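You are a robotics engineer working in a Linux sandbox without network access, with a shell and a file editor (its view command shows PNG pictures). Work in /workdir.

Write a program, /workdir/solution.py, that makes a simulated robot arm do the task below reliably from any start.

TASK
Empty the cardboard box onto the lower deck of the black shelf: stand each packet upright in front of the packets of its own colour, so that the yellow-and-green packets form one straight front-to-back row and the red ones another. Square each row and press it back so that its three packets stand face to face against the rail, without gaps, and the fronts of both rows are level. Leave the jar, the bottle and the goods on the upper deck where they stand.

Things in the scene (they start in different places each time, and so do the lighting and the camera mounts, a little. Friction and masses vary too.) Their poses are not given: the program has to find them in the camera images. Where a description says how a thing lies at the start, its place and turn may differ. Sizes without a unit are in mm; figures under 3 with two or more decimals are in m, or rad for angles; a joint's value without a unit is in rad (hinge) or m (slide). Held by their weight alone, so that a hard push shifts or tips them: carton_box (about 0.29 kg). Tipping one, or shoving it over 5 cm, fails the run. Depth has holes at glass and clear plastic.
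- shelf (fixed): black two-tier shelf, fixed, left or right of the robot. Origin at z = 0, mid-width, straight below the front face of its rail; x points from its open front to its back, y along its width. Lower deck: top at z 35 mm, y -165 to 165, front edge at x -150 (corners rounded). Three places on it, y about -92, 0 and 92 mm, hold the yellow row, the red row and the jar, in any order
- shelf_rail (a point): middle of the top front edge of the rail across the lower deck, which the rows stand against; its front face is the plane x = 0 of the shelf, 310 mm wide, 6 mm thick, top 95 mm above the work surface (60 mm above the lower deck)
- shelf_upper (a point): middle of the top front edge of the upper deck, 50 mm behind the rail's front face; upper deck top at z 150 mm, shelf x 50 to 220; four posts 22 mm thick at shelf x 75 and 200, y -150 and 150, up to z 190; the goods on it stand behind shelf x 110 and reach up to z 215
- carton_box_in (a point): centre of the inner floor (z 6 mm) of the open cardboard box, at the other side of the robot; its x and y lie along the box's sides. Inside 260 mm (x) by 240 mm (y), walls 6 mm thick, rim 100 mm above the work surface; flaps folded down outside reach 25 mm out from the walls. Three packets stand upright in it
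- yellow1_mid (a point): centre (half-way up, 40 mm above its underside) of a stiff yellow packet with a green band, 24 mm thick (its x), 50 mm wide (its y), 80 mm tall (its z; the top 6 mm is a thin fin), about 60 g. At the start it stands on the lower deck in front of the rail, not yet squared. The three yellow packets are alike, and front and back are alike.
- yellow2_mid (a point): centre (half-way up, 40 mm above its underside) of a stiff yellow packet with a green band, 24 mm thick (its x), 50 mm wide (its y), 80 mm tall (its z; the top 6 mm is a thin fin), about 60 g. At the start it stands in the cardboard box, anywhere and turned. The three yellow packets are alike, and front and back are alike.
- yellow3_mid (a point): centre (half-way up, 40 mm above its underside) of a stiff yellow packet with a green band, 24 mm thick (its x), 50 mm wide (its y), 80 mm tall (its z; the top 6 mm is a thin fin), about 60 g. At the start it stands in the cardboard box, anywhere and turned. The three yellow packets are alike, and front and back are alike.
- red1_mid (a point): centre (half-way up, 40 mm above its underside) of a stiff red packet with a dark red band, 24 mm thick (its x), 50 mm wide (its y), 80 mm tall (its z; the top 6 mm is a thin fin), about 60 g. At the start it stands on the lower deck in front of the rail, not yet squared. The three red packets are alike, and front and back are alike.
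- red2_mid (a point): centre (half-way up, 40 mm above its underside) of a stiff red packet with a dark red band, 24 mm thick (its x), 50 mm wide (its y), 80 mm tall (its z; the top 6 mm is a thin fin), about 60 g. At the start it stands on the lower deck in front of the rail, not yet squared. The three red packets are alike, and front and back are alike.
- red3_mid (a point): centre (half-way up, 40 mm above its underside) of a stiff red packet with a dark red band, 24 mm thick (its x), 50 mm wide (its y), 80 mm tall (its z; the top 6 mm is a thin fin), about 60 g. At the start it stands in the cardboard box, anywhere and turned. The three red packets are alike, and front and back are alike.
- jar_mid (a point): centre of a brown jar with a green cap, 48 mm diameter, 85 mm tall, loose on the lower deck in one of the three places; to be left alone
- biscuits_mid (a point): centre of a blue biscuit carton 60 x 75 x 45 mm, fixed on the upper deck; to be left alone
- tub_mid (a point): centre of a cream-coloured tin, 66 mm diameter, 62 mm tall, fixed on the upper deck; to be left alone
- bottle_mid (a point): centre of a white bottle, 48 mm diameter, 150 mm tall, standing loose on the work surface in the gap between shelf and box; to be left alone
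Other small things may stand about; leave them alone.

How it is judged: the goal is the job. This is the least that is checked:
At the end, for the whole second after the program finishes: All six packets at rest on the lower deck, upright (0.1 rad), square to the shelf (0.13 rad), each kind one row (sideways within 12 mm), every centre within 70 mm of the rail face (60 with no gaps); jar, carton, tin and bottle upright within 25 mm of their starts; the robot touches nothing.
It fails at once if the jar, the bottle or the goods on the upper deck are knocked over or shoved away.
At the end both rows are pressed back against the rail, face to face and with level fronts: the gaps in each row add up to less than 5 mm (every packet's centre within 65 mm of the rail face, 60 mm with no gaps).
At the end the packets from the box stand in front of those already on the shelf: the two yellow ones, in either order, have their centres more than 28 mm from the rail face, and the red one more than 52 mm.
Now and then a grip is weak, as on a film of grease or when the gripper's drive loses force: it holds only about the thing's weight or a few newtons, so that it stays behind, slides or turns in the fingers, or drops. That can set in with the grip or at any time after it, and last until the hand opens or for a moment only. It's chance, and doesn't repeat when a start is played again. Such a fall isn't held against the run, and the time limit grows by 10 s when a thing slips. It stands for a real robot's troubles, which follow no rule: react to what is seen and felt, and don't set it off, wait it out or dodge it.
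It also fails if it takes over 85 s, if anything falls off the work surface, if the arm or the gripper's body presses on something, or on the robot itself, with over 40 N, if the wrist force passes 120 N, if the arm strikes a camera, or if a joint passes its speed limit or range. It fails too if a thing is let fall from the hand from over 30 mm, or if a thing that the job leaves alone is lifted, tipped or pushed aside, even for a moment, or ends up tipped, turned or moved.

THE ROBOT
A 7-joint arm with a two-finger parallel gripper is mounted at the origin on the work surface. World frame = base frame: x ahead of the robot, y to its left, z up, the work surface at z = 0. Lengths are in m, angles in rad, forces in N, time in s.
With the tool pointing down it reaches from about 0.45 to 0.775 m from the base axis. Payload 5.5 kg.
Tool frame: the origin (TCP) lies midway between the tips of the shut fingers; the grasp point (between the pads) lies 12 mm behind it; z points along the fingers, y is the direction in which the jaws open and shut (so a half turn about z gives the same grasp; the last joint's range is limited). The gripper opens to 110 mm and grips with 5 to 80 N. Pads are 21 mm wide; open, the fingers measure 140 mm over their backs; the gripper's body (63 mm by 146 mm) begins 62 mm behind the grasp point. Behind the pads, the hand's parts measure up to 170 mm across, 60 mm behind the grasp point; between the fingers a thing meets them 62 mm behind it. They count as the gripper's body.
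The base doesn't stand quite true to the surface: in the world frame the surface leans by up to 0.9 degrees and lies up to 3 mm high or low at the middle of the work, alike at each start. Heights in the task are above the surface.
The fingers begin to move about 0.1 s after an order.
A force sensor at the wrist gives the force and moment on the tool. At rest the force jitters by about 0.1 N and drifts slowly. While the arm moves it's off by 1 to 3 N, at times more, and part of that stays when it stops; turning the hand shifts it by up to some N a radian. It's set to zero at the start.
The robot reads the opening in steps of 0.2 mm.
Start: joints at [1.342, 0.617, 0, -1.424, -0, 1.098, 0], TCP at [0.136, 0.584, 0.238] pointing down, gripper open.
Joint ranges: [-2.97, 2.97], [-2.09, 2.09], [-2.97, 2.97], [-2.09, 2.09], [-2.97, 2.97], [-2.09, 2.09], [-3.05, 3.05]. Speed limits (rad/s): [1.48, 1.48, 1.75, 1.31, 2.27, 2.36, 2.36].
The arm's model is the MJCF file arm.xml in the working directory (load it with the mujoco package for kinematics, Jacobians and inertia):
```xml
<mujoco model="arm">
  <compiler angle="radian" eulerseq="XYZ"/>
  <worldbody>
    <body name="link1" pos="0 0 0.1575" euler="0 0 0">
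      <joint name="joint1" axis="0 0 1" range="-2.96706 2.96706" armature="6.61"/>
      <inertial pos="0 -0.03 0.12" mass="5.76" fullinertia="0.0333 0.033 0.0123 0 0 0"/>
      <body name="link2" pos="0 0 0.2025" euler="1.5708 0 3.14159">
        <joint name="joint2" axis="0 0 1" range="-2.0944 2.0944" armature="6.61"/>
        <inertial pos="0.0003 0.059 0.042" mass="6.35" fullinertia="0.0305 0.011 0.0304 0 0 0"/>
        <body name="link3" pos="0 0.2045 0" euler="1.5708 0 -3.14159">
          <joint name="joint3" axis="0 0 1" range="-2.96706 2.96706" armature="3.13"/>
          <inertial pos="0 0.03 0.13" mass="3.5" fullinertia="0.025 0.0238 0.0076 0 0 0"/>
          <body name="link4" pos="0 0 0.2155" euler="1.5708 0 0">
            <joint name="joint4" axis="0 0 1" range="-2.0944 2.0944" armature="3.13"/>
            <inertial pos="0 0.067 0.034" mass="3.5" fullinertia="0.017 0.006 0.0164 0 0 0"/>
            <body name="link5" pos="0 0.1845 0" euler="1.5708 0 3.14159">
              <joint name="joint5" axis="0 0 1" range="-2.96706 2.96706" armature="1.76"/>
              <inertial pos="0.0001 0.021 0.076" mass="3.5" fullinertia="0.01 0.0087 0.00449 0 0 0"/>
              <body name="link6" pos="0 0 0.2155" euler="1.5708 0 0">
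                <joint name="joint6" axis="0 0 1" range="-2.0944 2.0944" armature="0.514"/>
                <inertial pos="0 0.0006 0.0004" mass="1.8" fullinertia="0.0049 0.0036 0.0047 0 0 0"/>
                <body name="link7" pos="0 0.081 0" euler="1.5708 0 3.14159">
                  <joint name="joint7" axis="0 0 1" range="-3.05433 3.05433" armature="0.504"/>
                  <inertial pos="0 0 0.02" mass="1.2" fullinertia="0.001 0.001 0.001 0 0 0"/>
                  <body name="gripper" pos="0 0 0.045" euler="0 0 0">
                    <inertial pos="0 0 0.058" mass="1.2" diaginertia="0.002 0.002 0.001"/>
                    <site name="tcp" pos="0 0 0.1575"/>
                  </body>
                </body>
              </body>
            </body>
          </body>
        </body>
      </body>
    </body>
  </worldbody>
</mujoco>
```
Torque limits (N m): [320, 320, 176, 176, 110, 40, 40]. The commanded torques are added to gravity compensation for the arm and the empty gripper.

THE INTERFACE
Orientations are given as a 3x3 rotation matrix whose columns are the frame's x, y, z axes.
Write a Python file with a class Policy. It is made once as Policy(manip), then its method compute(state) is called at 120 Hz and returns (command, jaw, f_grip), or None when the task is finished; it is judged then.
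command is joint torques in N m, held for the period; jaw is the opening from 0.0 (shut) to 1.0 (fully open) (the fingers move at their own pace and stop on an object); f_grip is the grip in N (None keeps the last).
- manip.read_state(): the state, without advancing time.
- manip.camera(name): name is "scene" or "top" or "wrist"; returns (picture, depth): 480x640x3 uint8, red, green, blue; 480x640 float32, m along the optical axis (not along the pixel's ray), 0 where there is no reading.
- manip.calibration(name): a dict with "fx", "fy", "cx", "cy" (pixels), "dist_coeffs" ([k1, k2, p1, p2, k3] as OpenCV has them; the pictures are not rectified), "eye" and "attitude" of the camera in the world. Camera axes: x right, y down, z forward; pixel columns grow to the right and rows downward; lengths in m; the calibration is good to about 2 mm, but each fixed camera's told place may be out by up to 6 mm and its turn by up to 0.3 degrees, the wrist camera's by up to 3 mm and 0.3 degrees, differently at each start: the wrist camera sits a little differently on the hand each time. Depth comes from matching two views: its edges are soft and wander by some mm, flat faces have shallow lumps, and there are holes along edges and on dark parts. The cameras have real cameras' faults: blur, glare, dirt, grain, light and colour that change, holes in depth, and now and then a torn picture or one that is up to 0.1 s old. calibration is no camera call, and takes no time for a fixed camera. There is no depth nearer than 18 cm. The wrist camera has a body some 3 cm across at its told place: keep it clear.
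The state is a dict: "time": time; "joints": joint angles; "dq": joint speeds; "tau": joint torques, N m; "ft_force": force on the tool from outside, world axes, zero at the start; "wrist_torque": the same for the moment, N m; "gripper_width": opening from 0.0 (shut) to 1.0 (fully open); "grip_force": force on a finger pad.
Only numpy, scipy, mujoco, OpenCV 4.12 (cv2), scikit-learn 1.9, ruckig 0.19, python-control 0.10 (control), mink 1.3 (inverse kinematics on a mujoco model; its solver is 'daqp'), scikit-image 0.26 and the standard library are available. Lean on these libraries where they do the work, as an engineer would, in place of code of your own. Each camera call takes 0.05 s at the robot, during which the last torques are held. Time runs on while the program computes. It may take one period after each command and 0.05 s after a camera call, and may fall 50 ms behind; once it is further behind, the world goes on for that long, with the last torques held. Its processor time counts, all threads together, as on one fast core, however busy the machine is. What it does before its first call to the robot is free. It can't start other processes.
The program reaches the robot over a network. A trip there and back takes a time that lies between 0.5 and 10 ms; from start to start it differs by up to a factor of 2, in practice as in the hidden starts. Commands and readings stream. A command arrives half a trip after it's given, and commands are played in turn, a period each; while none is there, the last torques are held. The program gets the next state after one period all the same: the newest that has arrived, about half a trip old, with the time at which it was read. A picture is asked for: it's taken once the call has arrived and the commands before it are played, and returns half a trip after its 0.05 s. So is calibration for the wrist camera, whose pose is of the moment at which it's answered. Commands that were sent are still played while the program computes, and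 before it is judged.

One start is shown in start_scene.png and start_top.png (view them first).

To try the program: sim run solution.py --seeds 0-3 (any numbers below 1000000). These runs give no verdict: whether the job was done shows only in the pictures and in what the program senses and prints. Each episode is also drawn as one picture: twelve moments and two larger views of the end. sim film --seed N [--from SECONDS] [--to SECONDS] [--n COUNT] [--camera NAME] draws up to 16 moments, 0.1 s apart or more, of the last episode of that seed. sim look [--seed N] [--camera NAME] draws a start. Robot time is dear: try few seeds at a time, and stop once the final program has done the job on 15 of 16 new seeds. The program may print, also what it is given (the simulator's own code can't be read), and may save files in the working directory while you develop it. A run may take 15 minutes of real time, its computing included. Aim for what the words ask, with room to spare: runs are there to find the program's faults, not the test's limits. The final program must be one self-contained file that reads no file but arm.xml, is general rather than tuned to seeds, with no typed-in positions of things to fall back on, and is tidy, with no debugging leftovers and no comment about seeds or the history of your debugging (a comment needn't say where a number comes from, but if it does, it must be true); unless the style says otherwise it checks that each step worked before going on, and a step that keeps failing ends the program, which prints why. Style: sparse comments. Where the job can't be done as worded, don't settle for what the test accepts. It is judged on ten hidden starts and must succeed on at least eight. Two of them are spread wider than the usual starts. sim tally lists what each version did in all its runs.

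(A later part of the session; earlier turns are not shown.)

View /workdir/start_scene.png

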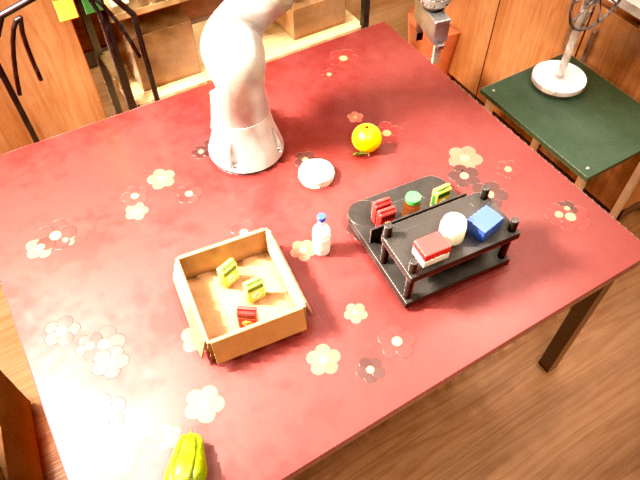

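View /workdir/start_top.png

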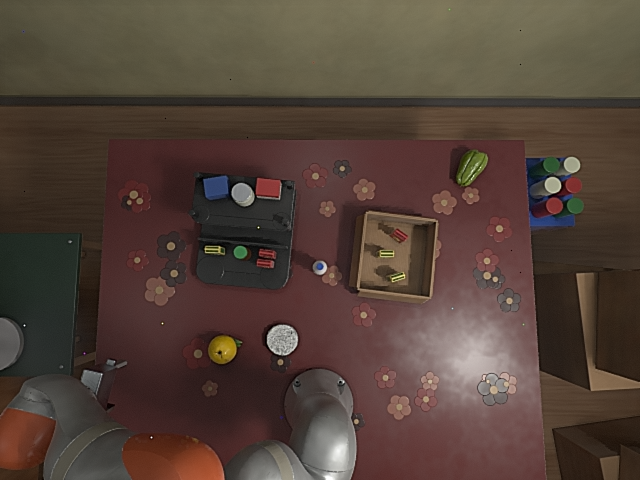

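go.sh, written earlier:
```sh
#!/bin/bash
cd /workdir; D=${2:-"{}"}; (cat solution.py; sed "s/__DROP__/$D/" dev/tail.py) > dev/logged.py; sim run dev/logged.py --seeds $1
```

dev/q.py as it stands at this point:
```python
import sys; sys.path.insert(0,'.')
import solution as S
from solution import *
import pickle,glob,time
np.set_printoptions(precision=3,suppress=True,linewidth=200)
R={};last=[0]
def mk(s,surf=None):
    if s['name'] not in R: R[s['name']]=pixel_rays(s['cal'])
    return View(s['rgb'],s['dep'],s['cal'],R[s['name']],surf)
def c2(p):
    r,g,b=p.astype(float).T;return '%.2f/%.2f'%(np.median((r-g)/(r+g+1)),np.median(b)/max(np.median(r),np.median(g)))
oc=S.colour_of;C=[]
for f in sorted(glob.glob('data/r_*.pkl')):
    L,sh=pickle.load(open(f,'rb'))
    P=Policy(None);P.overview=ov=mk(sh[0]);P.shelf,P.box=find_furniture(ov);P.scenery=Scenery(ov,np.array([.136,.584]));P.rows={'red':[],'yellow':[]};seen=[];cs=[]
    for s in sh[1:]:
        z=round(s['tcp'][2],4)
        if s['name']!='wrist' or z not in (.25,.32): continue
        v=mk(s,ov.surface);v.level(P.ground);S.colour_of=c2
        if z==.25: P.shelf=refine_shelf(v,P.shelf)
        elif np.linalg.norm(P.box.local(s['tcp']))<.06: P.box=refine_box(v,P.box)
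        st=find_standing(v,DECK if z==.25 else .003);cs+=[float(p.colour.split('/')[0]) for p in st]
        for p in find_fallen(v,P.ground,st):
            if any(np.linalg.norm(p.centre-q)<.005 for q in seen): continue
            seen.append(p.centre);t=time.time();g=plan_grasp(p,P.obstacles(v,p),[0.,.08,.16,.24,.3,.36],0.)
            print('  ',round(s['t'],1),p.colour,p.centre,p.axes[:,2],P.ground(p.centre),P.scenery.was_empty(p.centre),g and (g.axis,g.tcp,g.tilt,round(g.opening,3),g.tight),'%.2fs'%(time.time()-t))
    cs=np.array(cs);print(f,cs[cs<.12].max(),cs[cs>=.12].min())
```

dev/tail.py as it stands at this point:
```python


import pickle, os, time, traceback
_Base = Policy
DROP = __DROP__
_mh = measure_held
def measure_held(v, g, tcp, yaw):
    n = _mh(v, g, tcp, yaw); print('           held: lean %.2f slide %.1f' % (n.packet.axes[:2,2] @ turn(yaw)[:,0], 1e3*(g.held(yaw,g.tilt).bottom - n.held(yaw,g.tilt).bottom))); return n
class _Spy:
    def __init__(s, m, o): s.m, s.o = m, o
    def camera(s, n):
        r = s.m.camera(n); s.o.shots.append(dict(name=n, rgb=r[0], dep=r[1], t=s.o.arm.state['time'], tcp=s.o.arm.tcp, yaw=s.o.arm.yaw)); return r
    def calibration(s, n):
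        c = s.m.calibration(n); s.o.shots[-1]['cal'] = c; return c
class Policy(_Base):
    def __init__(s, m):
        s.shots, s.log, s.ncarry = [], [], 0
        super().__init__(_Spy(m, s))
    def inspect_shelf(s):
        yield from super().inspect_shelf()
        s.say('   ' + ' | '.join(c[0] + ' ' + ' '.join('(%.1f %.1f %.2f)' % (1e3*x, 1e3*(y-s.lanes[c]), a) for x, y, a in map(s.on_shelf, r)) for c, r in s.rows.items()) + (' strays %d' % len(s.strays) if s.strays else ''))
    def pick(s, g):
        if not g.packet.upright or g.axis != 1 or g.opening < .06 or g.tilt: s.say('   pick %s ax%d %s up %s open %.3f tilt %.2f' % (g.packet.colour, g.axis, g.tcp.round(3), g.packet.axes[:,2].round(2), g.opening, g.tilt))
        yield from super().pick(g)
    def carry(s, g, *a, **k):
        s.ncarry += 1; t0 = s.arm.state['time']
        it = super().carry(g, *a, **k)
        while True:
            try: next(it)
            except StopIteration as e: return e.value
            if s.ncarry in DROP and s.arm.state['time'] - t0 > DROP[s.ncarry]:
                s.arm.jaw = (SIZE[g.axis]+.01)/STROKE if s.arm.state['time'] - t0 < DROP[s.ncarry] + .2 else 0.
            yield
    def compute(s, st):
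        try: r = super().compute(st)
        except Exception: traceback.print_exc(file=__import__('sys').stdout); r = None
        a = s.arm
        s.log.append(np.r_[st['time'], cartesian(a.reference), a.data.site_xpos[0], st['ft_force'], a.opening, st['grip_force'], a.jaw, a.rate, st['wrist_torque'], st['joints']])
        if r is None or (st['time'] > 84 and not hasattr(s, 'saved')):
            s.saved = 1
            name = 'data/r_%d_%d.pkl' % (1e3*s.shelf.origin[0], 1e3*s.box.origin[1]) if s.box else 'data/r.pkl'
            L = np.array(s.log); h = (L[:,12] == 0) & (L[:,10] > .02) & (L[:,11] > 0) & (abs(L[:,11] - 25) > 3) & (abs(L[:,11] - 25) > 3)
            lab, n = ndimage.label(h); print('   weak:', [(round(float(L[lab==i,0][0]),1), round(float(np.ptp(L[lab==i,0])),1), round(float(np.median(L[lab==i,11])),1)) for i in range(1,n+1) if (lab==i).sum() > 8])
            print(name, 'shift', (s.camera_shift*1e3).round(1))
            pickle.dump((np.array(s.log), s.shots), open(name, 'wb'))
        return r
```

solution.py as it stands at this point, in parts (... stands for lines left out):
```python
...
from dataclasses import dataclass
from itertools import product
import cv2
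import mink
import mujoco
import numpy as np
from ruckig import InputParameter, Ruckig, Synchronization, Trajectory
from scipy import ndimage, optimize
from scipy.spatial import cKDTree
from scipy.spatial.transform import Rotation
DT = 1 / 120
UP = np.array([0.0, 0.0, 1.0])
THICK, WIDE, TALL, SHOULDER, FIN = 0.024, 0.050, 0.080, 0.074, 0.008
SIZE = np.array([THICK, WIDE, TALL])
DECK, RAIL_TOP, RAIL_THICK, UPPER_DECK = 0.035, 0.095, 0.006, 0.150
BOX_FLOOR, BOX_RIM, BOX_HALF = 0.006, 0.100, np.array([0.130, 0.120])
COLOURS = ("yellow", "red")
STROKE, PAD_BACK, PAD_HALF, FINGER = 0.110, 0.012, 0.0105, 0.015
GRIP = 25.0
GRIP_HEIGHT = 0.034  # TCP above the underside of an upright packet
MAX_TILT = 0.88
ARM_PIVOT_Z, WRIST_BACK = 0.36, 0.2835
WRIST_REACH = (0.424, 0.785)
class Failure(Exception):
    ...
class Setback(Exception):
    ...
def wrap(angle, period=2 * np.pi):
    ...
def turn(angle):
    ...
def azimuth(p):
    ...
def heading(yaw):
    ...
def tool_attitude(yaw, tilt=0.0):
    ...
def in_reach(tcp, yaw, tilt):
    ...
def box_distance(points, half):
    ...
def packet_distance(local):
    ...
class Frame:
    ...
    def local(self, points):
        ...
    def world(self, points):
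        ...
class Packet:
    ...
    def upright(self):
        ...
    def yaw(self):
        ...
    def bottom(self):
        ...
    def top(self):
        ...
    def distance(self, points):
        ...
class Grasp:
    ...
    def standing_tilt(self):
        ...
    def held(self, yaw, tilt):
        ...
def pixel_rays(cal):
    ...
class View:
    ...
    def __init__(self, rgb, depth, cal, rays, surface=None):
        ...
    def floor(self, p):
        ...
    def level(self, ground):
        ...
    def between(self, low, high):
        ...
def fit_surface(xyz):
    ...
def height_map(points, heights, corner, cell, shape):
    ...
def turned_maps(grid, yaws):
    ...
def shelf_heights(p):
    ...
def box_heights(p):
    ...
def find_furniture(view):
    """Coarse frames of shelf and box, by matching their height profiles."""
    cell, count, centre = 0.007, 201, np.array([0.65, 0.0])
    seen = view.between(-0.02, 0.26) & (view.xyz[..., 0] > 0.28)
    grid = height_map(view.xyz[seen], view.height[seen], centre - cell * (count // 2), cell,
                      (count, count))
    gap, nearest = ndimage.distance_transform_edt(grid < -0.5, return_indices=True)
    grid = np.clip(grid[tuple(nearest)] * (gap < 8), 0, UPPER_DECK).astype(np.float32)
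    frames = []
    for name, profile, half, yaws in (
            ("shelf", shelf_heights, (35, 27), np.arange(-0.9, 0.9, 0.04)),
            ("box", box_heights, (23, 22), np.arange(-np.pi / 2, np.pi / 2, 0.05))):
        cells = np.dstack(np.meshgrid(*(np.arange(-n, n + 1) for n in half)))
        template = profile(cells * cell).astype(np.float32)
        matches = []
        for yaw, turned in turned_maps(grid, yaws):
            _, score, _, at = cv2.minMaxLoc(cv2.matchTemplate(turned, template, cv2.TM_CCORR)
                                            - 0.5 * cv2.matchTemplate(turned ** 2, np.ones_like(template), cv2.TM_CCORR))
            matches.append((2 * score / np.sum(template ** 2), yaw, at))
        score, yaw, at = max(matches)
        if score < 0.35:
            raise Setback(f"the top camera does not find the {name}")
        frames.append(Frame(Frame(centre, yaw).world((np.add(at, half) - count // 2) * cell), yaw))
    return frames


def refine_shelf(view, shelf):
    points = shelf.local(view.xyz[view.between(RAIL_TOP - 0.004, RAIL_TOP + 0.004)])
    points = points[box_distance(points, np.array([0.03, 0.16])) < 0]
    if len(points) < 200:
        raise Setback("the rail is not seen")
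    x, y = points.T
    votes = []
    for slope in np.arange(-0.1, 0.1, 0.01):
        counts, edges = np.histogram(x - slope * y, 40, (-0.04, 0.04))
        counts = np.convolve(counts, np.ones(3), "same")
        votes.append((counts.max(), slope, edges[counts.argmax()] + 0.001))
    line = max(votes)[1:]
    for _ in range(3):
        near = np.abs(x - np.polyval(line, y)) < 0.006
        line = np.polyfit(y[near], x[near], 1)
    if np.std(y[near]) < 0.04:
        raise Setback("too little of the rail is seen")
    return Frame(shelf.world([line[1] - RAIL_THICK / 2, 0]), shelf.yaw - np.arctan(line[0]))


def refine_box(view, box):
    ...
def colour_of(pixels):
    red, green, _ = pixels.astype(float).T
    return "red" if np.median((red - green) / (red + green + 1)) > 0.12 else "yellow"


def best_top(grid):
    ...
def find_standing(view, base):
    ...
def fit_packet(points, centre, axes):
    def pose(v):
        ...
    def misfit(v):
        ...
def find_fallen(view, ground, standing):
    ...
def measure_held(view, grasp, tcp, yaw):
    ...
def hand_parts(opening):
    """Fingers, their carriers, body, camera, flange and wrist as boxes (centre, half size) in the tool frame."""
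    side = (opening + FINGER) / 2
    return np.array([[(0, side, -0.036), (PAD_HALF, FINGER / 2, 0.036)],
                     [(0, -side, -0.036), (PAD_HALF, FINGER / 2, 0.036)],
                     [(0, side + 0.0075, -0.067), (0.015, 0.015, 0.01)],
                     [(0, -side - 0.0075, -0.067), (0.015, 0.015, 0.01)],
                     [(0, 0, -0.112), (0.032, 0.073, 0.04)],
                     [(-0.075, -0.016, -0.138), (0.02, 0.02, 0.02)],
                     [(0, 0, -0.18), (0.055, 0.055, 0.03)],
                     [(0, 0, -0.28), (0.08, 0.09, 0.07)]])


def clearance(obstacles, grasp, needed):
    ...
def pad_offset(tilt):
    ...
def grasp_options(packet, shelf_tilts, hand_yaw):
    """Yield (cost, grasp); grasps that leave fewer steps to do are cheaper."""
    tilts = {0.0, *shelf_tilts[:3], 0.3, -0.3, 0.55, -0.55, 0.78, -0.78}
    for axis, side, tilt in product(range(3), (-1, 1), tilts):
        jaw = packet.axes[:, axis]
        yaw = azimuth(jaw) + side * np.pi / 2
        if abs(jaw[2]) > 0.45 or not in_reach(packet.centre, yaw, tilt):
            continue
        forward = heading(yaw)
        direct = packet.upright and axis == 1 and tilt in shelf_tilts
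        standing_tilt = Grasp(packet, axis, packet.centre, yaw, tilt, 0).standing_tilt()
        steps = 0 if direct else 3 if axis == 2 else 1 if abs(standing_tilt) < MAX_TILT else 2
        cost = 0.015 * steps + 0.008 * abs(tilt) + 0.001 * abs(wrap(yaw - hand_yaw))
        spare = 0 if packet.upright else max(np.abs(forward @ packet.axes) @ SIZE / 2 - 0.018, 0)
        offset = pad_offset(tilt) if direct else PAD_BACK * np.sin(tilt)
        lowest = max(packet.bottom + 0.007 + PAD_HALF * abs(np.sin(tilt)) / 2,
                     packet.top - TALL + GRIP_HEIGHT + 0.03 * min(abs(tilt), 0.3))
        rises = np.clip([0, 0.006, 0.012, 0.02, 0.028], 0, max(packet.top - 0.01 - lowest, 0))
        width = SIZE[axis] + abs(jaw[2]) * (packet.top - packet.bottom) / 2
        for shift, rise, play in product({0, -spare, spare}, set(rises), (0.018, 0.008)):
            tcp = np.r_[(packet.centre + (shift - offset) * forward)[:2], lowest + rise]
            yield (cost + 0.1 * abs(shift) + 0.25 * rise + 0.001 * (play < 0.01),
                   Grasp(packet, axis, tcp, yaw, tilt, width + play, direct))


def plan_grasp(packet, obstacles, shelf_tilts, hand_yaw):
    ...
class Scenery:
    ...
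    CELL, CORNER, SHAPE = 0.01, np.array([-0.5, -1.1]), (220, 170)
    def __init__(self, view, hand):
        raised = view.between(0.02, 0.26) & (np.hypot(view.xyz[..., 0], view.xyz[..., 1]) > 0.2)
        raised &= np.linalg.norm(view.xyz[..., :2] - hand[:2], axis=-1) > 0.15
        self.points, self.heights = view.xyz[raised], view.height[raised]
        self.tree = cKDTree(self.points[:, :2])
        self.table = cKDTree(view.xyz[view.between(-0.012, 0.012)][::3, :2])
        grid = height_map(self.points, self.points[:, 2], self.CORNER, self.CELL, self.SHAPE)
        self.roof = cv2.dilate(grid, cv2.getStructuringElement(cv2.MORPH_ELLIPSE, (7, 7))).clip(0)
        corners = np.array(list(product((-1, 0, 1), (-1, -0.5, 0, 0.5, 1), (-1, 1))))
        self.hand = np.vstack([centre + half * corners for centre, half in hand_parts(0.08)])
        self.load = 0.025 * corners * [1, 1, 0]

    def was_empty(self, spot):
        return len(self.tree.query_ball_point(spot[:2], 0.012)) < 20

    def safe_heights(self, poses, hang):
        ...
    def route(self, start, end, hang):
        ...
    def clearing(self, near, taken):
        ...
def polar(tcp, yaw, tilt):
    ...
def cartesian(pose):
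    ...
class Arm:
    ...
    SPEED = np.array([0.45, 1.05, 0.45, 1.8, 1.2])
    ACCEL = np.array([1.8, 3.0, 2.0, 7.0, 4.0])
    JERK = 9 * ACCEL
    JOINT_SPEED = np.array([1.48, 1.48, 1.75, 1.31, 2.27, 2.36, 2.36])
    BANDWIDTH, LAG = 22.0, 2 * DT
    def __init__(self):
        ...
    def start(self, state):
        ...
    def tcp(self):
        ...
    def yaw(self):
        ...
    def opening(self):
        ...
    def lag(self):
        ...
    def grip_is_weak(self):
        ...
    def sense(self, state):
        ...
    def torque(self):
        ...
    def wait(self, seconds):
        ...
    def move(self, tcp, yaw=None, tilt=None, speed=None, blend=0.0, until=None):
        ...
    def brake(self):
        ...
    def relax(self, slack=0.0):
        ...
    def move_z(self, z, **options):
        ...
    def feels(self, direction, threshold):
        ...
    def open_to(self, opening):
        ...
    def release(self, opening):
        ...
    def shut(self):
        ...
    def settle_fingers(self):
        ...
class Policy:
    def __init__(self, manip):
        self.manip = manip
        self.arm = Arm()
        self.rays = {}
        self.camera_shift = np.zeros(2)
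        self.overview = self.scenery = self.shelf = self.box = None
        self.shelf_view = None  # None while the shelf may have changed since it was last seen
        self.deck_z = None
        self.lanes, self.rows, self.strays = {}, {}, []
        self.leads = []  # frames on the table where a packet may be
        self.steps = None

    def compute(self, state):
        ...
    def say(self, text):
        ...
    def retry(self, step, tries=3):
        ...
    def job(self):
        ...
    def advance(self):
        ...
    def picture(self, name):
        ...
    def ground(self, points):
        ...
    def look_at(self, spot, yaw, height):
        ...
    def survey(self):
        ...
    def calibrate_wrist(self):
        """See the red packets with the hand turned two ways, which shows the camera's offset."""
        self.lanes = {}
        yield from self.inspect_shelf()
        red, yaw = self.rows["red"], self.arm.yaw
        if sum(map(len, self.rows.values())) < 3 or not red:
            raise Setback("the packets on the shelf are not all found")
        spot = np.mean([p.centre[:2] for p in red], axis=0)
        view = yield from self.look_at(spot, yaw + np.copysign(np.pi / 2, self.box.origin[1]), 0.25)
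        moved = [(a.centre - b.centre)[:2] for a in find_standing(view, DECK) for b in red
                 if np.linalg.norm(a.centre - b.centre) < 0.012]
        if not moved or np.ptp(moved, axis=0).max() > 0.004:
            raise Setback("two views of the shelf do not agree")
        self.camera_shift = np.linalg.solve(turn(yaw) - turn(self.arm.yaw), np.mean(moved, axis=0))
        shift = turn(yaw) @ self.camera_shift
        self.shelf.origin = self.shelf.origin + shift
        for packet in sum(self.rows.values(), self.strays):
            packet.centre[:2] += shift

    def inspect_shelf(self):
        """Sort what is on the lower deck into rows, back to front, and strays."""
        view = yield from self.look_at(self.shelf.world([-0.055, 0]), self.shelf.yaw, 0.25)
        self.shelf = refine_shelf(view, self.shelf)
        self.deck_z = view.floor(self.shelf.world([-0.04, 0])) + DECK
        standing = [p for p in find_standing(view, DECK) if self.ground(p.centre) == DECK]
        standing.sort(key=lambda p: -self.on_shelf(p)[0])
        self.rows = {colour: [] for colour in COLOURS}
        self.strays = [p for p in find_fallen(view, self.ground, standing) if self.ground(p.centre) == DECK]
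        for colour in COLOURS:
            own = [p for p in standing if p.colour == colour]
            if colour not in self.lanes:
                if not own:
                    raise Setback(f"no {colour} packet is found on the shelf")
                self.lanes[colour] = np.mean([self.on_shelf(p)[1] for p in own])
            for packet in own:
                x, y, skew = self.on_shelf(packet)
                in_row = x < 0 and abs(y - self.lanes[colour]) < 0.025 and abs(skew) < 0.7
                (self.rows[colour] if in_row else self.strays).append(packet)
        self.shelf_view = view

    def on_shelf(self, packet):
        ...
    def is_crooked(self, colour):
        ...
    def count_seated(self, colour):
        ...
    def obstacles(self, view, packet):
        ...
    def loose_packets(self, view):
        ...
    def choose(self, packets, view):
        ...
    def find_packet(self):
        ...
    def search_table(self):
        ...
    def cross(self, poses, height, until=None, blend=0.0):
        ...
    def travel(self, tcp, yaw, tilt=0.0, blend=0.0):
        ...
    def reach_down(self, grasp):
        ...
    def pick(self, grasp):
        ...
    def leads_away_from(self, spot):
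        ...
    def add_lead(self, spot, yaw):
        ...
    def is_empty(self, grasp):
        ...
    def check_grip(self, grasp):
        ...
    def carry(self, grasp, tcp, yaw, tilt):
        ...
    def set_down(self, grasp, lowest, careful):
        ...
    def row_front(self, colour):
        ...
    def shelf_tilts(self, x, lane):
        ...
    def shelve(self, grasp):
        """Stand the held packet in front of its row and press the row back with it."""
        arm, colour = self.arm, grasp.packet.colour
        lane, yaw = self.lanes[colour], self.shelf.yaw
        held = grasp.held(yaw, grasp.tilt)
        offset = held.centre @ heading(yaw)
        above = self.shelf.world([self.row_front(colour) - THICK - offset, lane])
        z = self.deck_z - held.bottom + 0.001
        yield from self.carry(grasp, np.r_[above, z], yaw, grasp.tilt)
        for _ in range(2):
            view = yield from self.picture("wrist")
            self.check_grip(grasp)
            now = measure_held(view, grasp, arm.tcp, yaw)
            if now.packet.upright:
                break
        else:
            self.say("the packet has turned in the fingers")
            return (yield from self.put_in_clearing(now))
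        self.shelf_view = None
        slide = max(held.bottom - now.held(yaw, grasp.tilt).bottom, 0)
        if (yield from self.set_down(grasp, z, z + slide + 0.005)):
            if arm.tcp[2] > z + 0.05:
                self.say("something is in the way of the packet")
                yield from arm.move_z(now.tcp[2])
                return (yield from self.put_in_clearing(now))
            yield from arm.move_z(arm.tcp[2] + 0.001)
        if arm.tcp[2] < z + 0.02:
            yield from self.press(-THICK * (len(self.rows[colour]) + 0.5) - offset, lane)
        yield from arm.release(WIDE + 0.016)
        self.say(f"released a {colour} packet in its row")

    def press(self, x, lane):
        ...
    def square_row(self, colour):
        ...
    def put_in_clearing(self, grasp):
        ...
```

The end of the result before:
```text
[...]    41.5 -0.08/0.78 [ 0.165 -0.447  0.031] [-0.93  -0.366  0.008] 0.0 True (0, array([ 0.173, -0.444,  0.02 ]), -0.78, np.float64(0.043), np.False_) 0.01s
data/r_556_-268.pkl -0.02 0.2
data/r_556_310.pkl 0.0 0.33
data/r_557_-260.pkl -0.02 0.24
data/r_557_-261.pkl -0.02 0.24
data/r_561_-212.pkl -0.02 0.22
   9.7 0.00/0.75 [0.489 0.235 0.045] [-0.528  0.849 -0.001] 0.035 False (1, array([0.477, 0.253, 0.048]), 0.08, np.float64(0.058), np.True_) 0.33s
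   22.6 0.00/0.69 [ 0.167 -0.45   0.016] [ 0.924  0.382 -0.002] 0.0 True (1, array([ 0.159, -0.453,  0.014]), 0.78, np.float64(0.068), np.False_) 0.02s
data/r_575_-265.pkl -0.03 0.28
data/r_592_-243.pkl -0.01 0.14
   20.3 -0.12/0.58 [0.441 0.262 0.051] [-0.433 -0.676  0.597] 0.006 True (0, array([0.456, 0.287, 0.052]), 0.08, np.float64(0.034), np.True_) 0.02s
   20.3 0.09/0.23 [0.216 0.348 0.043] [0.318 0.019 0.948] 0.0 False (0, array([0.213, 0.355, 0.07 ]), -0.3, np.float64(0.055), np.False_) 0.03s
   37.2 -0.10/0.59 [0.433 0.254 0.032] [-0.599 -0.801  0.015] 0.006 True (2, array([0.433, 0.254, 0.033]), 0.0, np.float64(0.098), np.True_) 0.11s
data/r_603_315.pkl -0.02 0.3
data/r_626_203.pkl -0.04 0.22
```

```bash
cd /workdir; python - <<'EOF'
s=open('solution.py').read()
def rep(a,b):
    global s
    assert s.count(a)==1,a
    s=s.replace(a,b)
s=s.replace("0.0075, -0.067), (0.015, 0.015, 0.01)]","0.0075, -0.071), (0.015, 0.015, 0.01)]")
rep("""    red, green, _ = pixels.astype(float).T
    return "red" if np.median((red - green) / (red + green + 1)) > 0.12 else "yellow"
""","""    \"\"\"By hue, which glare and overexposure leave alone.\"\"\"
    pixels = pixels.astype(float)
    redness = np.sum(pixels[:, 0] - pixels[:, 1]) / (np.ptp(pixels, axis=1).sum() + 1)
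    return "red" if redness > 0.5 else "yellow"
""")
rep("""        return len(self.tree.query_ball_point(spot[:2], 0.012)) < 20
""","""        return self.table.query(spot[:2])[0] < 0.01
""")
rep("        self.tree = cKDTree(self.points[:, :2])\n","")
rep("[::3, :2])","[:, :2])")
open('solution.py','w').write(s)
q=open('dev/q.py').read()
q=q.replace("np.median((r-g)/(r+g+1))","np.sum(r-g)/np.ptp(p.astype(float),axis=1).sum()").replace(".12",".5")
open('dev/q.py','w').write(q)
EOF
OMP_NUM_THREADS=1 python dev/q.py
```

```bash
cd /workdir; dev/go.sh 16-23 | grep -v "drawn\|printed\|released"
```

```text
   12.0 -0.54/0.76 [ 0.46  -0.029  0.027] [-0.166 -0.986  0.001] 0.0 True (0, array([ 0.461, -0.021,  0.028]), -0.78, np.float64(0.043), np.False_) 0.05s
   12.0 -1.00/0.67 [0.408 0.304 0.085] [-0.002  0.011  1.   ] 0.035 False (1, array([0.406, 0.297, 0.104]), 0.16, np.float64(0.068), np.False_) 0.06s
data/r_444_-322.pkl -0.16 0.98
data/r_462_219.pkl -0.35 1.0
   12.9 0.86/0.54 [ 0.31  -0.06   0.012] [ 0.614 -0.789  0.005] 0.0 True None 0.06s
data/r_468_199.pkl 0.04 0.98
data/r_478_-356.pkl 0.14 0.96
   10.2 0.86/0.51 [0.345 0.152 0.047] [-0.778  0.628  0.003] 0.035 False None 0.14s
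   21.1 0.05/0.35 [0.207 0.335 0.046] [0.454 0.031 0.89 ] 0.0 False (1, array([0.204, 0.335, 0.051]), 0.3, np.float64(0.07), np.False_) 0.01s
   24.1 0.87/0.53 [ 0.088 -0.47   0.016] [ 0.98   0.197 -0.018] 0.0 True (1, array([ 0.08 , -0.472,  0.014]), 0.78, np.float64(0.068), np.False_) 0.01s
   42.2 0.08/0.31 [0.204 0.339 0.049] [0.643 0.21  0.736] 0.0 False (1, array([0.202, 0.339, 0.05 ]), 0.16, np.float64(0.075), np.False_) 0.02s
data/r_483_-248.pkl -0.17 0.96
   3.4 0.05/0.35 [0.207 0.341 0.05 ] [0.461 0.461 0.758] 0.0 False (1, array([0.205, 0.341, 0.054]), 0.16, np.float64(0.082), np.False_) 0.01s
data/r_484_-183.pkl -0.09 0.98
   19.7 -0.21/0.67 [0.572 0.252 0.03 ] [ 0.086 -0.996 -0.   ] 0.006 True None 0.35s
data/r_499_318.pkl -0.03 0.99
data/r_529_239.pkl -0.09 0.96
   14.5 -0.40/0.71 [ 0.454 -0.238  0.035] [-0.962 -0.274  0.009] 0.006 True (0, array([ 0.475, -0.232,  0.029]), 0.0, np.float64(0.042), np.False_) 0.05s
   41.5 -0.40/0.78 [ 0.165 -0.447  0.031] [-0.93  -0.366  0.008] 0.0 True (0, array([ 0.173, -0.444,  0.02 ]), -0.78, np.float64(0.043), np.False_) 0.01s
data/r_556_-268.pkl -0.2 1.0
data/r_556_310.pkl 0.01 0.99
data/r_557_-260.pkl -0.14 0.95
data/r_557_-261.pkl -0.17 0.95
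data/r_561_-212.pkl -0.11 0.95
   9.7 -0.29/0.75 [0.489 0.235 0.045] [-0.528  0.849 -0.001] 0.035 False (1, array([0.49 , 0.232, 0.048]), -0.3, np.float64(0.058), np.True_) 0.31s
   22.6 -0.27/0.69 [ 0.167 -0.45   0.016] [ 0.924  0.382 -0.002] 0.0 True (1, array([ 0.159, -0.453,  0.014]), 0.78, np.float64(0.068), np.False_) 0.02s
data/r_575_-265.pkl -0.21 0.98
data/r_592_-243.pkl -0.25 0.93
   20.3 -0.32/0.58 [0.441 0.262 0.051] [-0.433 -0.676  0.597] 0.006 True (0, array([0.456, 0.287, 0.052]), 0.08, np.float64(0.034), np.True_) 0.02s
   20.3 0.22/0.23 [0.216 0.348 0.043] [0.318 0.019 0.948] 0.0 False (0, array([0.213, 0.355, 0.07 ]), -0.3, np.float64(0.055), np.False_) 0.03s
   37.2 -0.29/0.59 [0.433 0.254 0.032] [-0.599 -0.801  0.015] 0.006 True (2, array([0.433, 0.254, 0.033]), 0.0, np.float64(0.098), np.True_) 0.11s
data/r_603_315.pkl -0.12 0.97
data/r_626_203.pkl -0.21 0.97
```

```text
seed 16: ran (36.84 s, 1.04 s of it while the program computed)
  peaks (forces smoothed over 0.04 s; joint_speed as a share of its limit): {'wrist_N': 6.61, 'joint_speed': 0.81}
      3.2 s     y (-33.4 0.0 -0.13) | r (-23.2 0.3 0.04) (-60.2 -0.3 -0.04)
      7.0 s     pick yellow ax1 [0.57  0.205 0.043] up [0. 0. 1.] open 0.068 tilt 0.08
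               held: lean -0.02 slide 0.1
     15.0 s     y (-11.8 -0.4 0.00) (-35.8 0.6 0.00) | r (-23.3 0.4 0.05) (-59.4 -0.2 -0.04)
     17.0 s     pick yellow ax1 [0.411 0.289 0.049] up [0. 0. 1.] open 0.068 tilt 0.08
               held: lean -0.01 slide -0.5
     24.4 s     y (-11.2 0.2 0.00) (-36.2 1.0 0.05) (-60.2 0.9 0.05) | r (-23.6 0.4 0.05) (-59.6 -1.1 -0.04)
               held: lean -0.05 slide 0.4
     35.3 s     y (-11.9 -1.1 0.00) (-36.0 0.8 0.05) (-60.0 0.7 0.05) | r (-11.5 -0.3 0.00) (-35.5 -0.3 0.00) (-59.5 1.6 0.00)
     35.3 s  done: both rows are straight and pressed against the rail
       weak: []
    data/r_488_245.pkl shift [1.1 0.3]
seed 17: ran (34.87 s, 0.87 s of it while the program computed)
  peaks (forces smoothed over 0.04 s; joint_speed as a share of its limit): {'wrist_N': 5.89, 'joint_speed': 0.84}
      1.9 s     y (-30.1 0.0 0.03) | r (-29.0 1.8 0.07) (-64.9 -1.8 -0.01)
               held: lean -0.02 slide 0.2
     13.5 s     y (-11.6 0.1 -0.01) (-35.5 1.4 -0.01) | r (-29.7 1.4 0.07) (-65.5 -2.2 -0.06)
               held: lean -0.03 slide 0.3
     23.2 s     y (-11.5 0.2 -0.01) (-35.5 1.4 -0.01) (-59.5 1.7 -0.01) | r (-29.6 1.5 0.08) (-65.4 -2.1 -0.05)
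     25.1 s     pick red ax1 [ 0.486 -0.357  0.048] up [0. 0. 1.] open 0.058 tilt 0.08
               held: lean -0.05 slide 0.3
     33.4 s     y (-11.3 -0.6 -0.01) (-35.2 1.6 -0.01) (-60.2 1.9 -0.01) | r (-11.3 1.1 -0.01) (-35.3 -1.7 -0.01) (-59.3 -0.4 -0.01)
     33.4 s  done: both rows are straight and pressed against the rail
       weak: []
    data/r_570_-295.pkl shift [-2.6  1.4]
seed 18: ran (40.28 s, 1.05 s of it while the program computed)
  peaks (forces smoothed over 0.04 s; joint_speed as a share of its limit): {'wrist_N': 8.87, 'joint_speed': 0.74}
      3.0 s     y (-31.8 0.0 0.12) | r (-22.4 0.0 0.03) (-56.6 -0.0 0.12)
      6.6 s     pick red ax1 [0.483 0.261 0.05 ] up [0. 0. 1.] open 0.068 tilt 0.08
               held: lean -0.01 slide 0.8
     15.1 s     y (-31.4 0.0 0.12) | r (-11.1 0.4 -0.01) (-36.1 0.7 -0.01) (-59.1 0.9 -0.01)
     19.6 s  the grip gave way, so the packet was put back
               held: lean -0.02 slide 0.2
     29.1 s     y (-12.5 0.6 0.03) (-36.5 1.8 0.03) | r (-11.2 0.5 -0.01) (-36.2 0.8 -0.01) (-59.2 1.0 -0.01)
               held: lean 0.01 slide 0.2
     38.7 s     y (-12.1 1.1 -0.01) (-36.1 1.3 -0.01) (-60.1 1.7 -0.05) | r (-11.5 0.9 -0.01) (-35.6 0.2 -0.01) (-59.6 1.3 0.03)
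     38.7 s  done: both rows are straight and pressed against the rail
       weak: [(18.9, 0.3, 5.7)]
    data/r_565_323.pkl shift [0.4 1.3]
seed 19: ran (45.28 s, 1.08 s of it while the program computed)
  peaks (forces smoothed over 0.04 s; joint_speed as a share of its limit): {'wrist_N': 7.06, 'joint_speed': 0.84}
      3.2 s     y (-32.9 0.0 0.03) | r (-26.7 2.2 0.12) (-63.4 -2.2 0.20)
               held: lean 0.01 slide 0.2
     15.1 s     y (-12.2 -0.5 0.03) (-36.3 1.4 -0.01) | r (-26.9 2.1 0.12) (-63.7 -2.3 0.16)
               held: lean 0.02 slide 0.3
     26.5 s     y (-11.8 -0.2 -0.01) (-35.8 1.2 -0.01) | r (-11.5 2.7 0.03) (-35.5 -0.9 -0.01) (-60.5 1.5 -0.01)
               held: lean 0.02 slide 0.3
     36.8 s     y (-11.5 -0.1 -0.01) (-35.5 1.2 -0.01) (-59.5 1.6 -0.01) | r (-12.3 3.4 0.03) (-36.4 -1.3 -0.01) (-60.3 2.0 0.03)
     42.6 s  squared the red row
     43.7 s     y (-11.8 0.2 -0.02) (-35.8 1.6 -0.02) (-59.8 1.9 -0.02) | r (-11.7 1.7 0.03) (-35.7 1.1 -0.02) (-60.7 1.5 -0.02)
     43.7 s  done: both rows are straight and pressed against the rail
       weak: [(38.6, 0.5, 8.8)]
    data/r_576_304.pkl shift [-0.5 -0.4]
seed 20: ran (36.83 s, 0.92 s of it while the program computed)
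  peaks (forces smoothed over 0.04 s; joint_speed as a share of its limit): {'wrist_N': 5.63, 'joint_speed': 0.81}
      3.2 s     y (-35.1 0.0 -0.09) | r (-32.8 1.5 0.08) (-66.8 -1.5 0.12)
               held: lean -0.01 slide 0.1
     14.8 s     y (-12.0 0.1 0.04) (-36.0 0.8 -0.00) | r (-32.5 1.4 0.08) (-66.5 -1.5 0.13)
               held: lean -0.02 slide -2.0
     25.1 s     y (-12.4 -0.2 0.04) (-36.4 1.4 -0.00) | r (-11.7 1.0 -0.00) (-35.7 -0.9 -0.00) (-59.7 1.1 -0.00)
               held: lean -0.02 slide 0.2
     35.3 s     y (-11.5 0.1 -0.00) (-36.5 1.2 -0.00) (-59.5 0.3 -0.00) | r (-11.8 1.8 -0.00) (-35.8 -1.2 -0.00) (-59.8 0.9 -0.00)
     35.3 s  done: both rows are straight and pressed against the rail
       weak: []
    data/r_555_294.pkl shift [-0.8  0.6]
seed 21: ran (36.28 s, 0.88 s of it while the program computed)
  peaks (forces smoothed over 0.04 s; joint_speed as a share of its limit): {'wrist_N': 6.13, 'joint_speed': 0.83}
      2.0 s     y (-34.3 0.0 0.16) | r (-31.7 -1.1 -0.10) (-66.2 1.1 -0.15)
               held: lean -0.02 slide 0.2
     13.6 s     y (-11.6 -1.7 -0.02) (-36.5 0.7 -0.02) | r (-31.2 -1.0 -0.06) (-65.5 1.1 -0.10)
               held: lean 0.05 slide 0.8
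     23.7 s     y (-11.0 -1.4 -0.02) (-36.0 0.9 0.03) (-59.9 1.3 -0.02) | r (-31.1 -0.1 -0.10) (-65.5 0.9 -0.10)
     25.5 s     pick red ax1 [ 0.553 -0.32   0.049] up [0. 0. 1.] open 0.068 tilt 0.16
               held: lean 0.04 slide 0.6
     34.8 s     y (-12.1 -1.6 -0.01) (-36.1 0.8 -0.01) (-60.2 1.0 0.03) | r (-11.4 -1.2 -0.01) (-36.4 1.2 -0.01) (-60.4 0.4 0.03)
     34.8 s  done: both rows are straight and pressed against the rail
       weak: []
    data/r_583_-264.pkl shift [-1.8  1.1]
seed 22: ran (45.41 s, 1.12 s of it while the program computed)
  peaks (forces smoothed over 0.04 s; joint_speed as a share of its limit): {'wrist_N': 14.46, 'joint_speed': 0.81}
      3.0 s     y (-33.8 0.0 -0.05) | r (-30.0 0.7 -0.05) (-66.1 -0.7 -0.00)
               held: lean -0.01 slide 0.1
     14.2 s     y (-12.5 0.7 0.04) (-36.5 0.7 0.04) | r (-29.8 0.5 -0.05) (-66.0 -0.9 -0.00)
     19.8 s  the grip gave way, so the packet was put back
     25.1 s  the grip gave way, so the packet was put back
               held: lean 0.03 slide 0.4
     34.3 s     y (-12.2 0.3 0.04) (-36.2 0.3 0.04) | r (-12.4 1.2 -0.04) (-36.5 -0.7 -0.04) (-60.5 1.4 -0.04)
               held: lean 0.01 slide 0.1
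     43.9 s     y (-11.6 0.1 -0.00) (-35.6 0.1 -0.00) (-59.6 0.2 -0.04) | r (-12.6 1.0 -0.04) (-36.7 -0.9 -0.04) (-60.6 1.2 -0.04)
     43.9 s  done: both rows are straight and pressed against the rail
       weak: [(18.1, 0.1, 4.7), (23.3, 0.1, 4.9)]
    data/r_533_232.pkl shift [0.2 1. ]
seed 23: ran (36.48 s, 0.9 s of it while the program computed)
  peaks (forces smoothed over 0.04 s; joint_speed as a share of its limit): {'wrist_N': 5.91, 'joint_speed': 0.84}
      1.8 s     y (-27.1 0.0 -0.15) | r (-28.4 0.4 0.02) (-62.5 -0.4 0.11)
               held: lean -0.03 slide 0.2
     13.8 s     y (-11.3 -0.6 -0.02) (-35.3 0.9 -0.02) | r (-27.8 0.4 0.02) (-62.0 0.5 0.11)
               held: lean -0.03 slide 0.2
     24.5 s     y (-11.0 -1.1 -0.02) (-35.0 0.8 0.02) | r (-11.4 -0.5 0.02) (-35.4 -1.1 0.02) (-59.5 0.4 0.02)
               held: lean -0.00 slide 0.0
     35.0 s     y (-11.1 -1.0 0.02) (-35.2 1.5 -0.02) (-60.2 1.0 -0.02) | r (-11.5 -0.7 -0.02) (-35.5 -0.3 -0.02) (-59.5 0.2 -0.02)
     35.0 s  done: both rows are straight and pressed against the rail
       weak: []
    data/r_592_-266.pkl shift [0.2 1.7]
8 run
```

```bash
cd /workdir; python - <<'EOF'
s=open('solution.py').read()
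def rep(a,b):
    global s
    assert s.count(a)==1,a
    s=s.replace(a,b)
rep("0.008 * abs(tilt) +","0.02 * min(abs(tilt), 0.4) +")
rep("""        rises = np.clip([0, 0.006, 0.012, 0.02, 0.028], 0, max(packet.top - 0.01 - lowest, 0))
""","""        most = max(packet.top - lowest - (0.018 if packet.upright else 0.01), 0)
        rises = np.minimum([0, 0.006, 0.012, 0.02, most], most)
""")
rep("""        return self.table.query(spot[:2])[0] < 0.01
""","""        to_thing = np.linalg.norm(self.points[:, :2] - spot[:2], axis=1).min()
        return self.table.query(spot[:2])[0] < min(to_thing, 0.025)
""")
rep('''    def inspect_shelf(self):
        """Sort''','''    def inspect_shelf(self):
        """Read the shelf; anything unexpected is checked with a second picture."""
        for _ in range(2):
            yield from self.read_shelf()
            count = sum(map(len, self.rows.values()))
            if count == self.shelved and not self.strays:
                return
        self.say(f"{count} packets stand in the rows, {len(self.strays)} astray on the shelf")
        self.shelved = count

    def read_shelf(self):
        """Sort''')
rep("""        self.deck_z = None
""","""        self.deck_z = None
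        self.shelved = 3
""")
rep("""        self.say(f"released a {colour}""","""        self.shelved += 1
        self.say(f"released a {colour}""")
rep("if sum(map(len, self.rows.values())) < 3 or not red:","if self.shelved < 3 or not red:")
rep("np.array([0.03, 0.16])","np.array([0.035, 0.16])")
rep("""            _, score, _, at = cv2.minMaxLoc(cv2.matchTemplate(turned, template, cv2.TM_CCORR)
                                            - 0.5 * cv2.matchTemplate(turned ** 2, np.ones_like(template), cv2.TM_CCORR))
            matches.append((2 * score / np.sum(template ** 2), yaw, at))
""","""            error, _, at, _ = cv2.minMaxLoc(cv2.matchTemplate(turned, template, cv2.TM_SQDIFF))
            matches.append((1 - error / np.sum(template ** 2), yaw, at))
""")
rep("if score < 0.35:","if score < 0.2:")
open('solution.py','w').write(s)
t=open('dev/tail.py').read()
t=t.replace("        yield from super().pick(g)\n","""        s.npick = getattr(s, 'npick', 0) + 1
        d = DROP.get(-s.npick)
        if d:
            t, p = g.tilt, g.tcp.copy(); g.tilt += d; g.tcp = p + PAD_BACK*(tool_attitude(g.yaw, g.tilt) - tool_attitude(g.yaw, t))[:,2] + .008*UP
        yield from super().pick(g)
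        if d: g.tilt, g.tcp = t, p + .008*UP
""")
open('dev/tail.py','w').write(t)
EOF
cat > dev/q2.py <<'EOF'
import sys; sys.path.insert(0,'.')
import solution as S,inspect,pickle,glob
from solution import *
exec(inspect.getsource(S.find_furniture).replace("        if score <","        print(name,round(float(score),2),end=' ')\n        if score <"),S.__dict__)
for f in sorted(glob.glob('data/r_*.pkl')):
    s=pickle.load(open(f,'rb'))[1][0];a,b=S.find_furniture(View(s['rgb'],s['dep'],s['cal'],pixel_rays(s['cal'])));print(f,a.origin.round(3),round(a.yaw,2),b.origin.round(3))
EOF
python dev/q2.py; dev/go.sh 24-25 "{-1:0.33,-3:-0.35}" | grep -v "drawn\|printed"; dev/go.sh 14-14 "{2:0.42}"| grep -v "drawn\|printed"
```

```text
shelf 0.84 box 0.74 data/r_444_-322.pkl [0.456 0.318] 0.06 [ 0.466 -0.324]
shelf 0.85 box 0.75 data/r_462_219.pkl [ 0.471 -0.298] -0.06 [0.454 0.221]
shelf 0.84 box 0.73 data/r_468_199.pkl [ 0.482 -0.355] 0.1 [0.453 0.198]
shelf 0.86 box 0.62 data/r_478_-356.pkl [0.487 0.151] 0.06 [ 0.416 -0.359]
shelf 0.86 box 0.75 data/r_483_-248.pkl [0.482 0.214] -0.1 [ 0.458 -0.251]
shelf 0.84 box 0.75 data/r_484_-183.pkl [0.489 0.339] -0.02 [ 0.517 -0.187]
shelf 0.83 box 0.7 data/r_488_245.pkl [ 0.493 -0.285] -0.06 [0.492 0.242]
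shelf 0.85 box 0.7 data/r_499_318.pkl [ 0.503 -0.148] 0.1 [0.473 0.33 ]
shelf 0.84 box 0.74 data/r_529_239.pkl [ 0.543 -0.233] 0.02 [0.499 0.242]
shelf 0.82 box 0.75 data/r_533_232.pkl [ 0.544 -0.217] 0.06 [0.509 0.23 ]
shelf 0.84 box 0.74 data/r_555_294.pkl [ 0.565 -0.324] 0.02 [0.51  0.291]
shelf 0.83 box 0.75 data/r_556_-268.pkl [0.564 0.394] -0.14 [ 0.526 -0.265]
shelf 0.81 box 0.68 data/r_556_310.pkl [ 0.566 -0.338] 0.02 [0.555 0.315]
shelf 0.84 box 0.78 data/r_557_-260.pkl [0.562 0.231] -0.14 [ 0.513 -0.26 ]
shelf 0.84 box 0.78 data/r_557_-261.pkl [0.562 0.231] -0.14 [ 0.513 -0.26 ]
shelf 0.83 box 0.78 data/r_561_-212.pkl [0.575 0.322] -0.14 [ 0.538 -0.212]
shelf 0.83 box 0.73 data/r_565_323.pkl [ 0.58  -0.211] -0.1 [0.514 0.325]
shelf 0.82 box 0.73 data/r_570_-295.pkl [0.574 0.257] -0.06 [ 0.547 -0.289]
shelf 0.82 box 0.75 data/r_575_-265.pkl [0.589 0.258] 0.02 [ 0.519 -0.265]
shelf 0.81 box 0.72 data/r_576_304.pkl [ 0.588 -0.338] -0.1 [0.57  0.312]
shelf 0.83 box 0.74 data/r_583_-264.pkl [0.601 0.209] -0.1 [ 0.577 -0.257]
shelf 0.82 box 0.78 data/r_592_-243.pkl [0.61  0.262] -0.06 [ 0.574 -0.241]
shelf 0.81 box 0.72 data/r_592_-266.pkl [0.603 0.318] -0.14 [ 0.554 -0.27 ]
shelf 0.82 box 0.69 data/r_603_315.pkl [ 0.619 -0.166] -0.1 [0.556 0.322]
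shelf 0.81 box 0.75 data/r_626_203.pkl [ 0.639 -0.171] 0.14 [0.602 0.214]
seed 24: ran (65.13 s, 1.13 s of it while the program computed)
  peaks (forces smoothed over 0.04 s; joint_speed as a share of its limit): {'wrist_N': 14.28, 'joint_speed': 0.77}
      2.9 s     y (-31.3 0.0 0.17) | r (-23.7 -2.6 -0.09) (-58.7 2.6 -0.22)
      6.9 s     pick red ax1 [0.524 0.143 0.046] up [0. 0. 1.] open 0.058 tilt 0.00
               held: lean -0.34 slide -0.7
               held: lean -0.34 slide -0.6
     10.8 s  the packet has turned in the fingers
     14.1 s  set a red packet on the table to grip it anew
               held: lean 0.00 slide 0.0
     21.9 s  released a red packet in its row
     23.0 s     y (-31.5 0.8 0.17) | r (-11.7 -1.9 -0.00) (-35.7 2.2 -0.00) (-59.7 1.2 -0.00)
               held: lean 0.33 slide 2.1
               held: lean 0.33 slide 2.1
     28.7 s  the packet has turned in the fingers
     32.7 s  set a yellow packet on the table to grip it anew
               held: lean 0.00 slide 0.0
     40.9 s  released a yellow packet in its row
     42.0 s     y (-12.1 1.5 -0.00) (-35.1 0.0 0.04) | r (-11.4 -3.1 0.04) (-36.6 2.9 -0.00) (-59.6 1.0 -0.00)
     47.0 s  the grip gave way, so the packet was put back
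     48.2 s     pick yellow ax1 [0.416 0.288 0.047] up [0. 0. 1.] open 0.058 tilt 0.00
               held: lean 0.00 slide 2.4
     55.3 s  released a yellow packet in its row
     56.5 s     y (-11.0 1.9 -0.00) (-35.0 -0.0 -0.00) (-59.0 -0.0 -0.00) | r (-11.3 -3.7 -0.00) (-36.3 2.3 -0.00) (-59.4 1.3 0.04)
     62.5 s  squared the red row
     63.6 s     y (-11.8 0.6 -0.00) (-35.8 -0.3 -0.00) (-58.8 -0.3 -0.00) | r (-11.0 1.7 -0.00) (-36.0 1.7 -0.00) (-60.0 0.7 0.04)
     63.6 s  done: both rows are straight and pressed against the rail
       weak: [(46.2, 0.3, 10.1)]
    data/r_518_208.pkl shift [-2.7 -2.2]
seed 25: ran (51.22 s, 1.04 s of it while the program computed)
  peaks (forces smoothed over 0.04 s; joint_speed as a share of its limit): {'wrist_N': 12.24, 'joint_speed': 0.84}
      2.1 s     y (-30.1 0.0 -0.05) | r (-26.8 -0.3 0.04) (-64.9 0.3 0.04)
               held: lean -0.33 slide -0.2
               held: lean -0.33 slide -0.2
      9.9 s  the packet has turned in the fingers
     13.3 s  set a yellow packet on the table to grip it anew
               held: lean -0.03 slide 0.3
     21.3 s  released a yellow packet in its row
     22.5 s     y (-12.0 -0.2 0.04) (-36.1 0.9 0.04) | r (-27.6 -0.1 0.04) (-64.6 -0.4 0.04)
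               held: lean 0.35 slide 1.3
               held: lean 0.35 slide 1.3
     29.1 s  the packet has turned in the fingers
     32.0 s  set a red packet on the table to grip it anew
               held: lean 0.01 slide 0.1
     39.6 s  released a red packet in its row
     40.7 s     y (-11.8 -0.4 -0.01) (-35.8 2.2 0.04) | r (-10.4 -0.2 0.04) (-35.4 -0.1 0.04) (-59.4 0.1 -0.01)
               held: lean -0.03 slide 0.3
     48.5 s  released a yellow packet in its row
     49.7 s     y (-11.3 -0.7 -0.01) (-35.4 1.5 0.04) (-59.3 1.7 -0.01) | r (-10.9 0.0 0.04) (-34.9 -0.8 -0.01) (-58.9 -0.6 -0.01)
     49.7 s  done: both rows are straight and pressed against the rail
       weak: []
    data/r_626_-279.pkl shift [ 0.1 -1.4]
2 run
seed 14: ran (56.77 s, 1.22 s of it while the program computed)
  peaks (forces smoothed over 0.04 s; joint_speed as a share of its limit): {'wrist_N': 15.41, 'joint_speed': 0.81}
      2.9 s     y (-26.2 0.0 0.07) | r (-28.8 -1.6 -0.10) (-61.6 1.6 -0.01)
               held: lean -0.03 slide 0.2
     13.2 s  released a yellow packet in its row
     14.4 s     y (-11.2 -1.0 -0.01) (-35.2 0.4 -0.01) | r (-28.7 -1.2 -0.10) (-61.6 0.9 -0.01)
     18.8 s  the packet slipped out of the fingers
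     19.6 s     pick red ax1 [0.468 0.367 0.044] up [0. 0. 1.] open 0.068 tilt 0.16
               held: lean -0.01 slide 0.0
     27.0 s  released a red packet in its row
     28.1 s     y (-11.2 0.1 -0.01) (-35.2 1.4 -0.01) | r (-11.7 -1.8 0.03) (-35.7 1.5 -0.01) (-58.8 0.7 0.03)
     30.0 s     pick yellow ax0 [0.569 0.252 0.046] up [ 0.05 -1.    0.  ] open 0.043 tilt 0.00
     38.8 s  set a yellow packet on the table to grip it anew
     40.0 s     pick yellow ax0 [ 0.207 -0.432  0.018] up [-0.91 -0.41 -0.  ] open 0.042 tilt -0.78
     46.1 s  set a yellow packet on the table to grip it anew
               held: lean -0.03 slide 0.2
     54.1 s  released a yellow packet in its row
     55.2 s     y (-11.6 -0.6 -0.01) (-35.6 0.7 -0.01) (-59.6 1.0 -0.01) | r (-11.2 -1.5 0.03) (-36.2 0.8 -0.01) (-59.3 1.0 0.03)
     55.2 s  done: both rows are straight and pressed against the rail
       weak: []
    data/r_495_322.pkl shift [-0.1  1.2]
1 run
```

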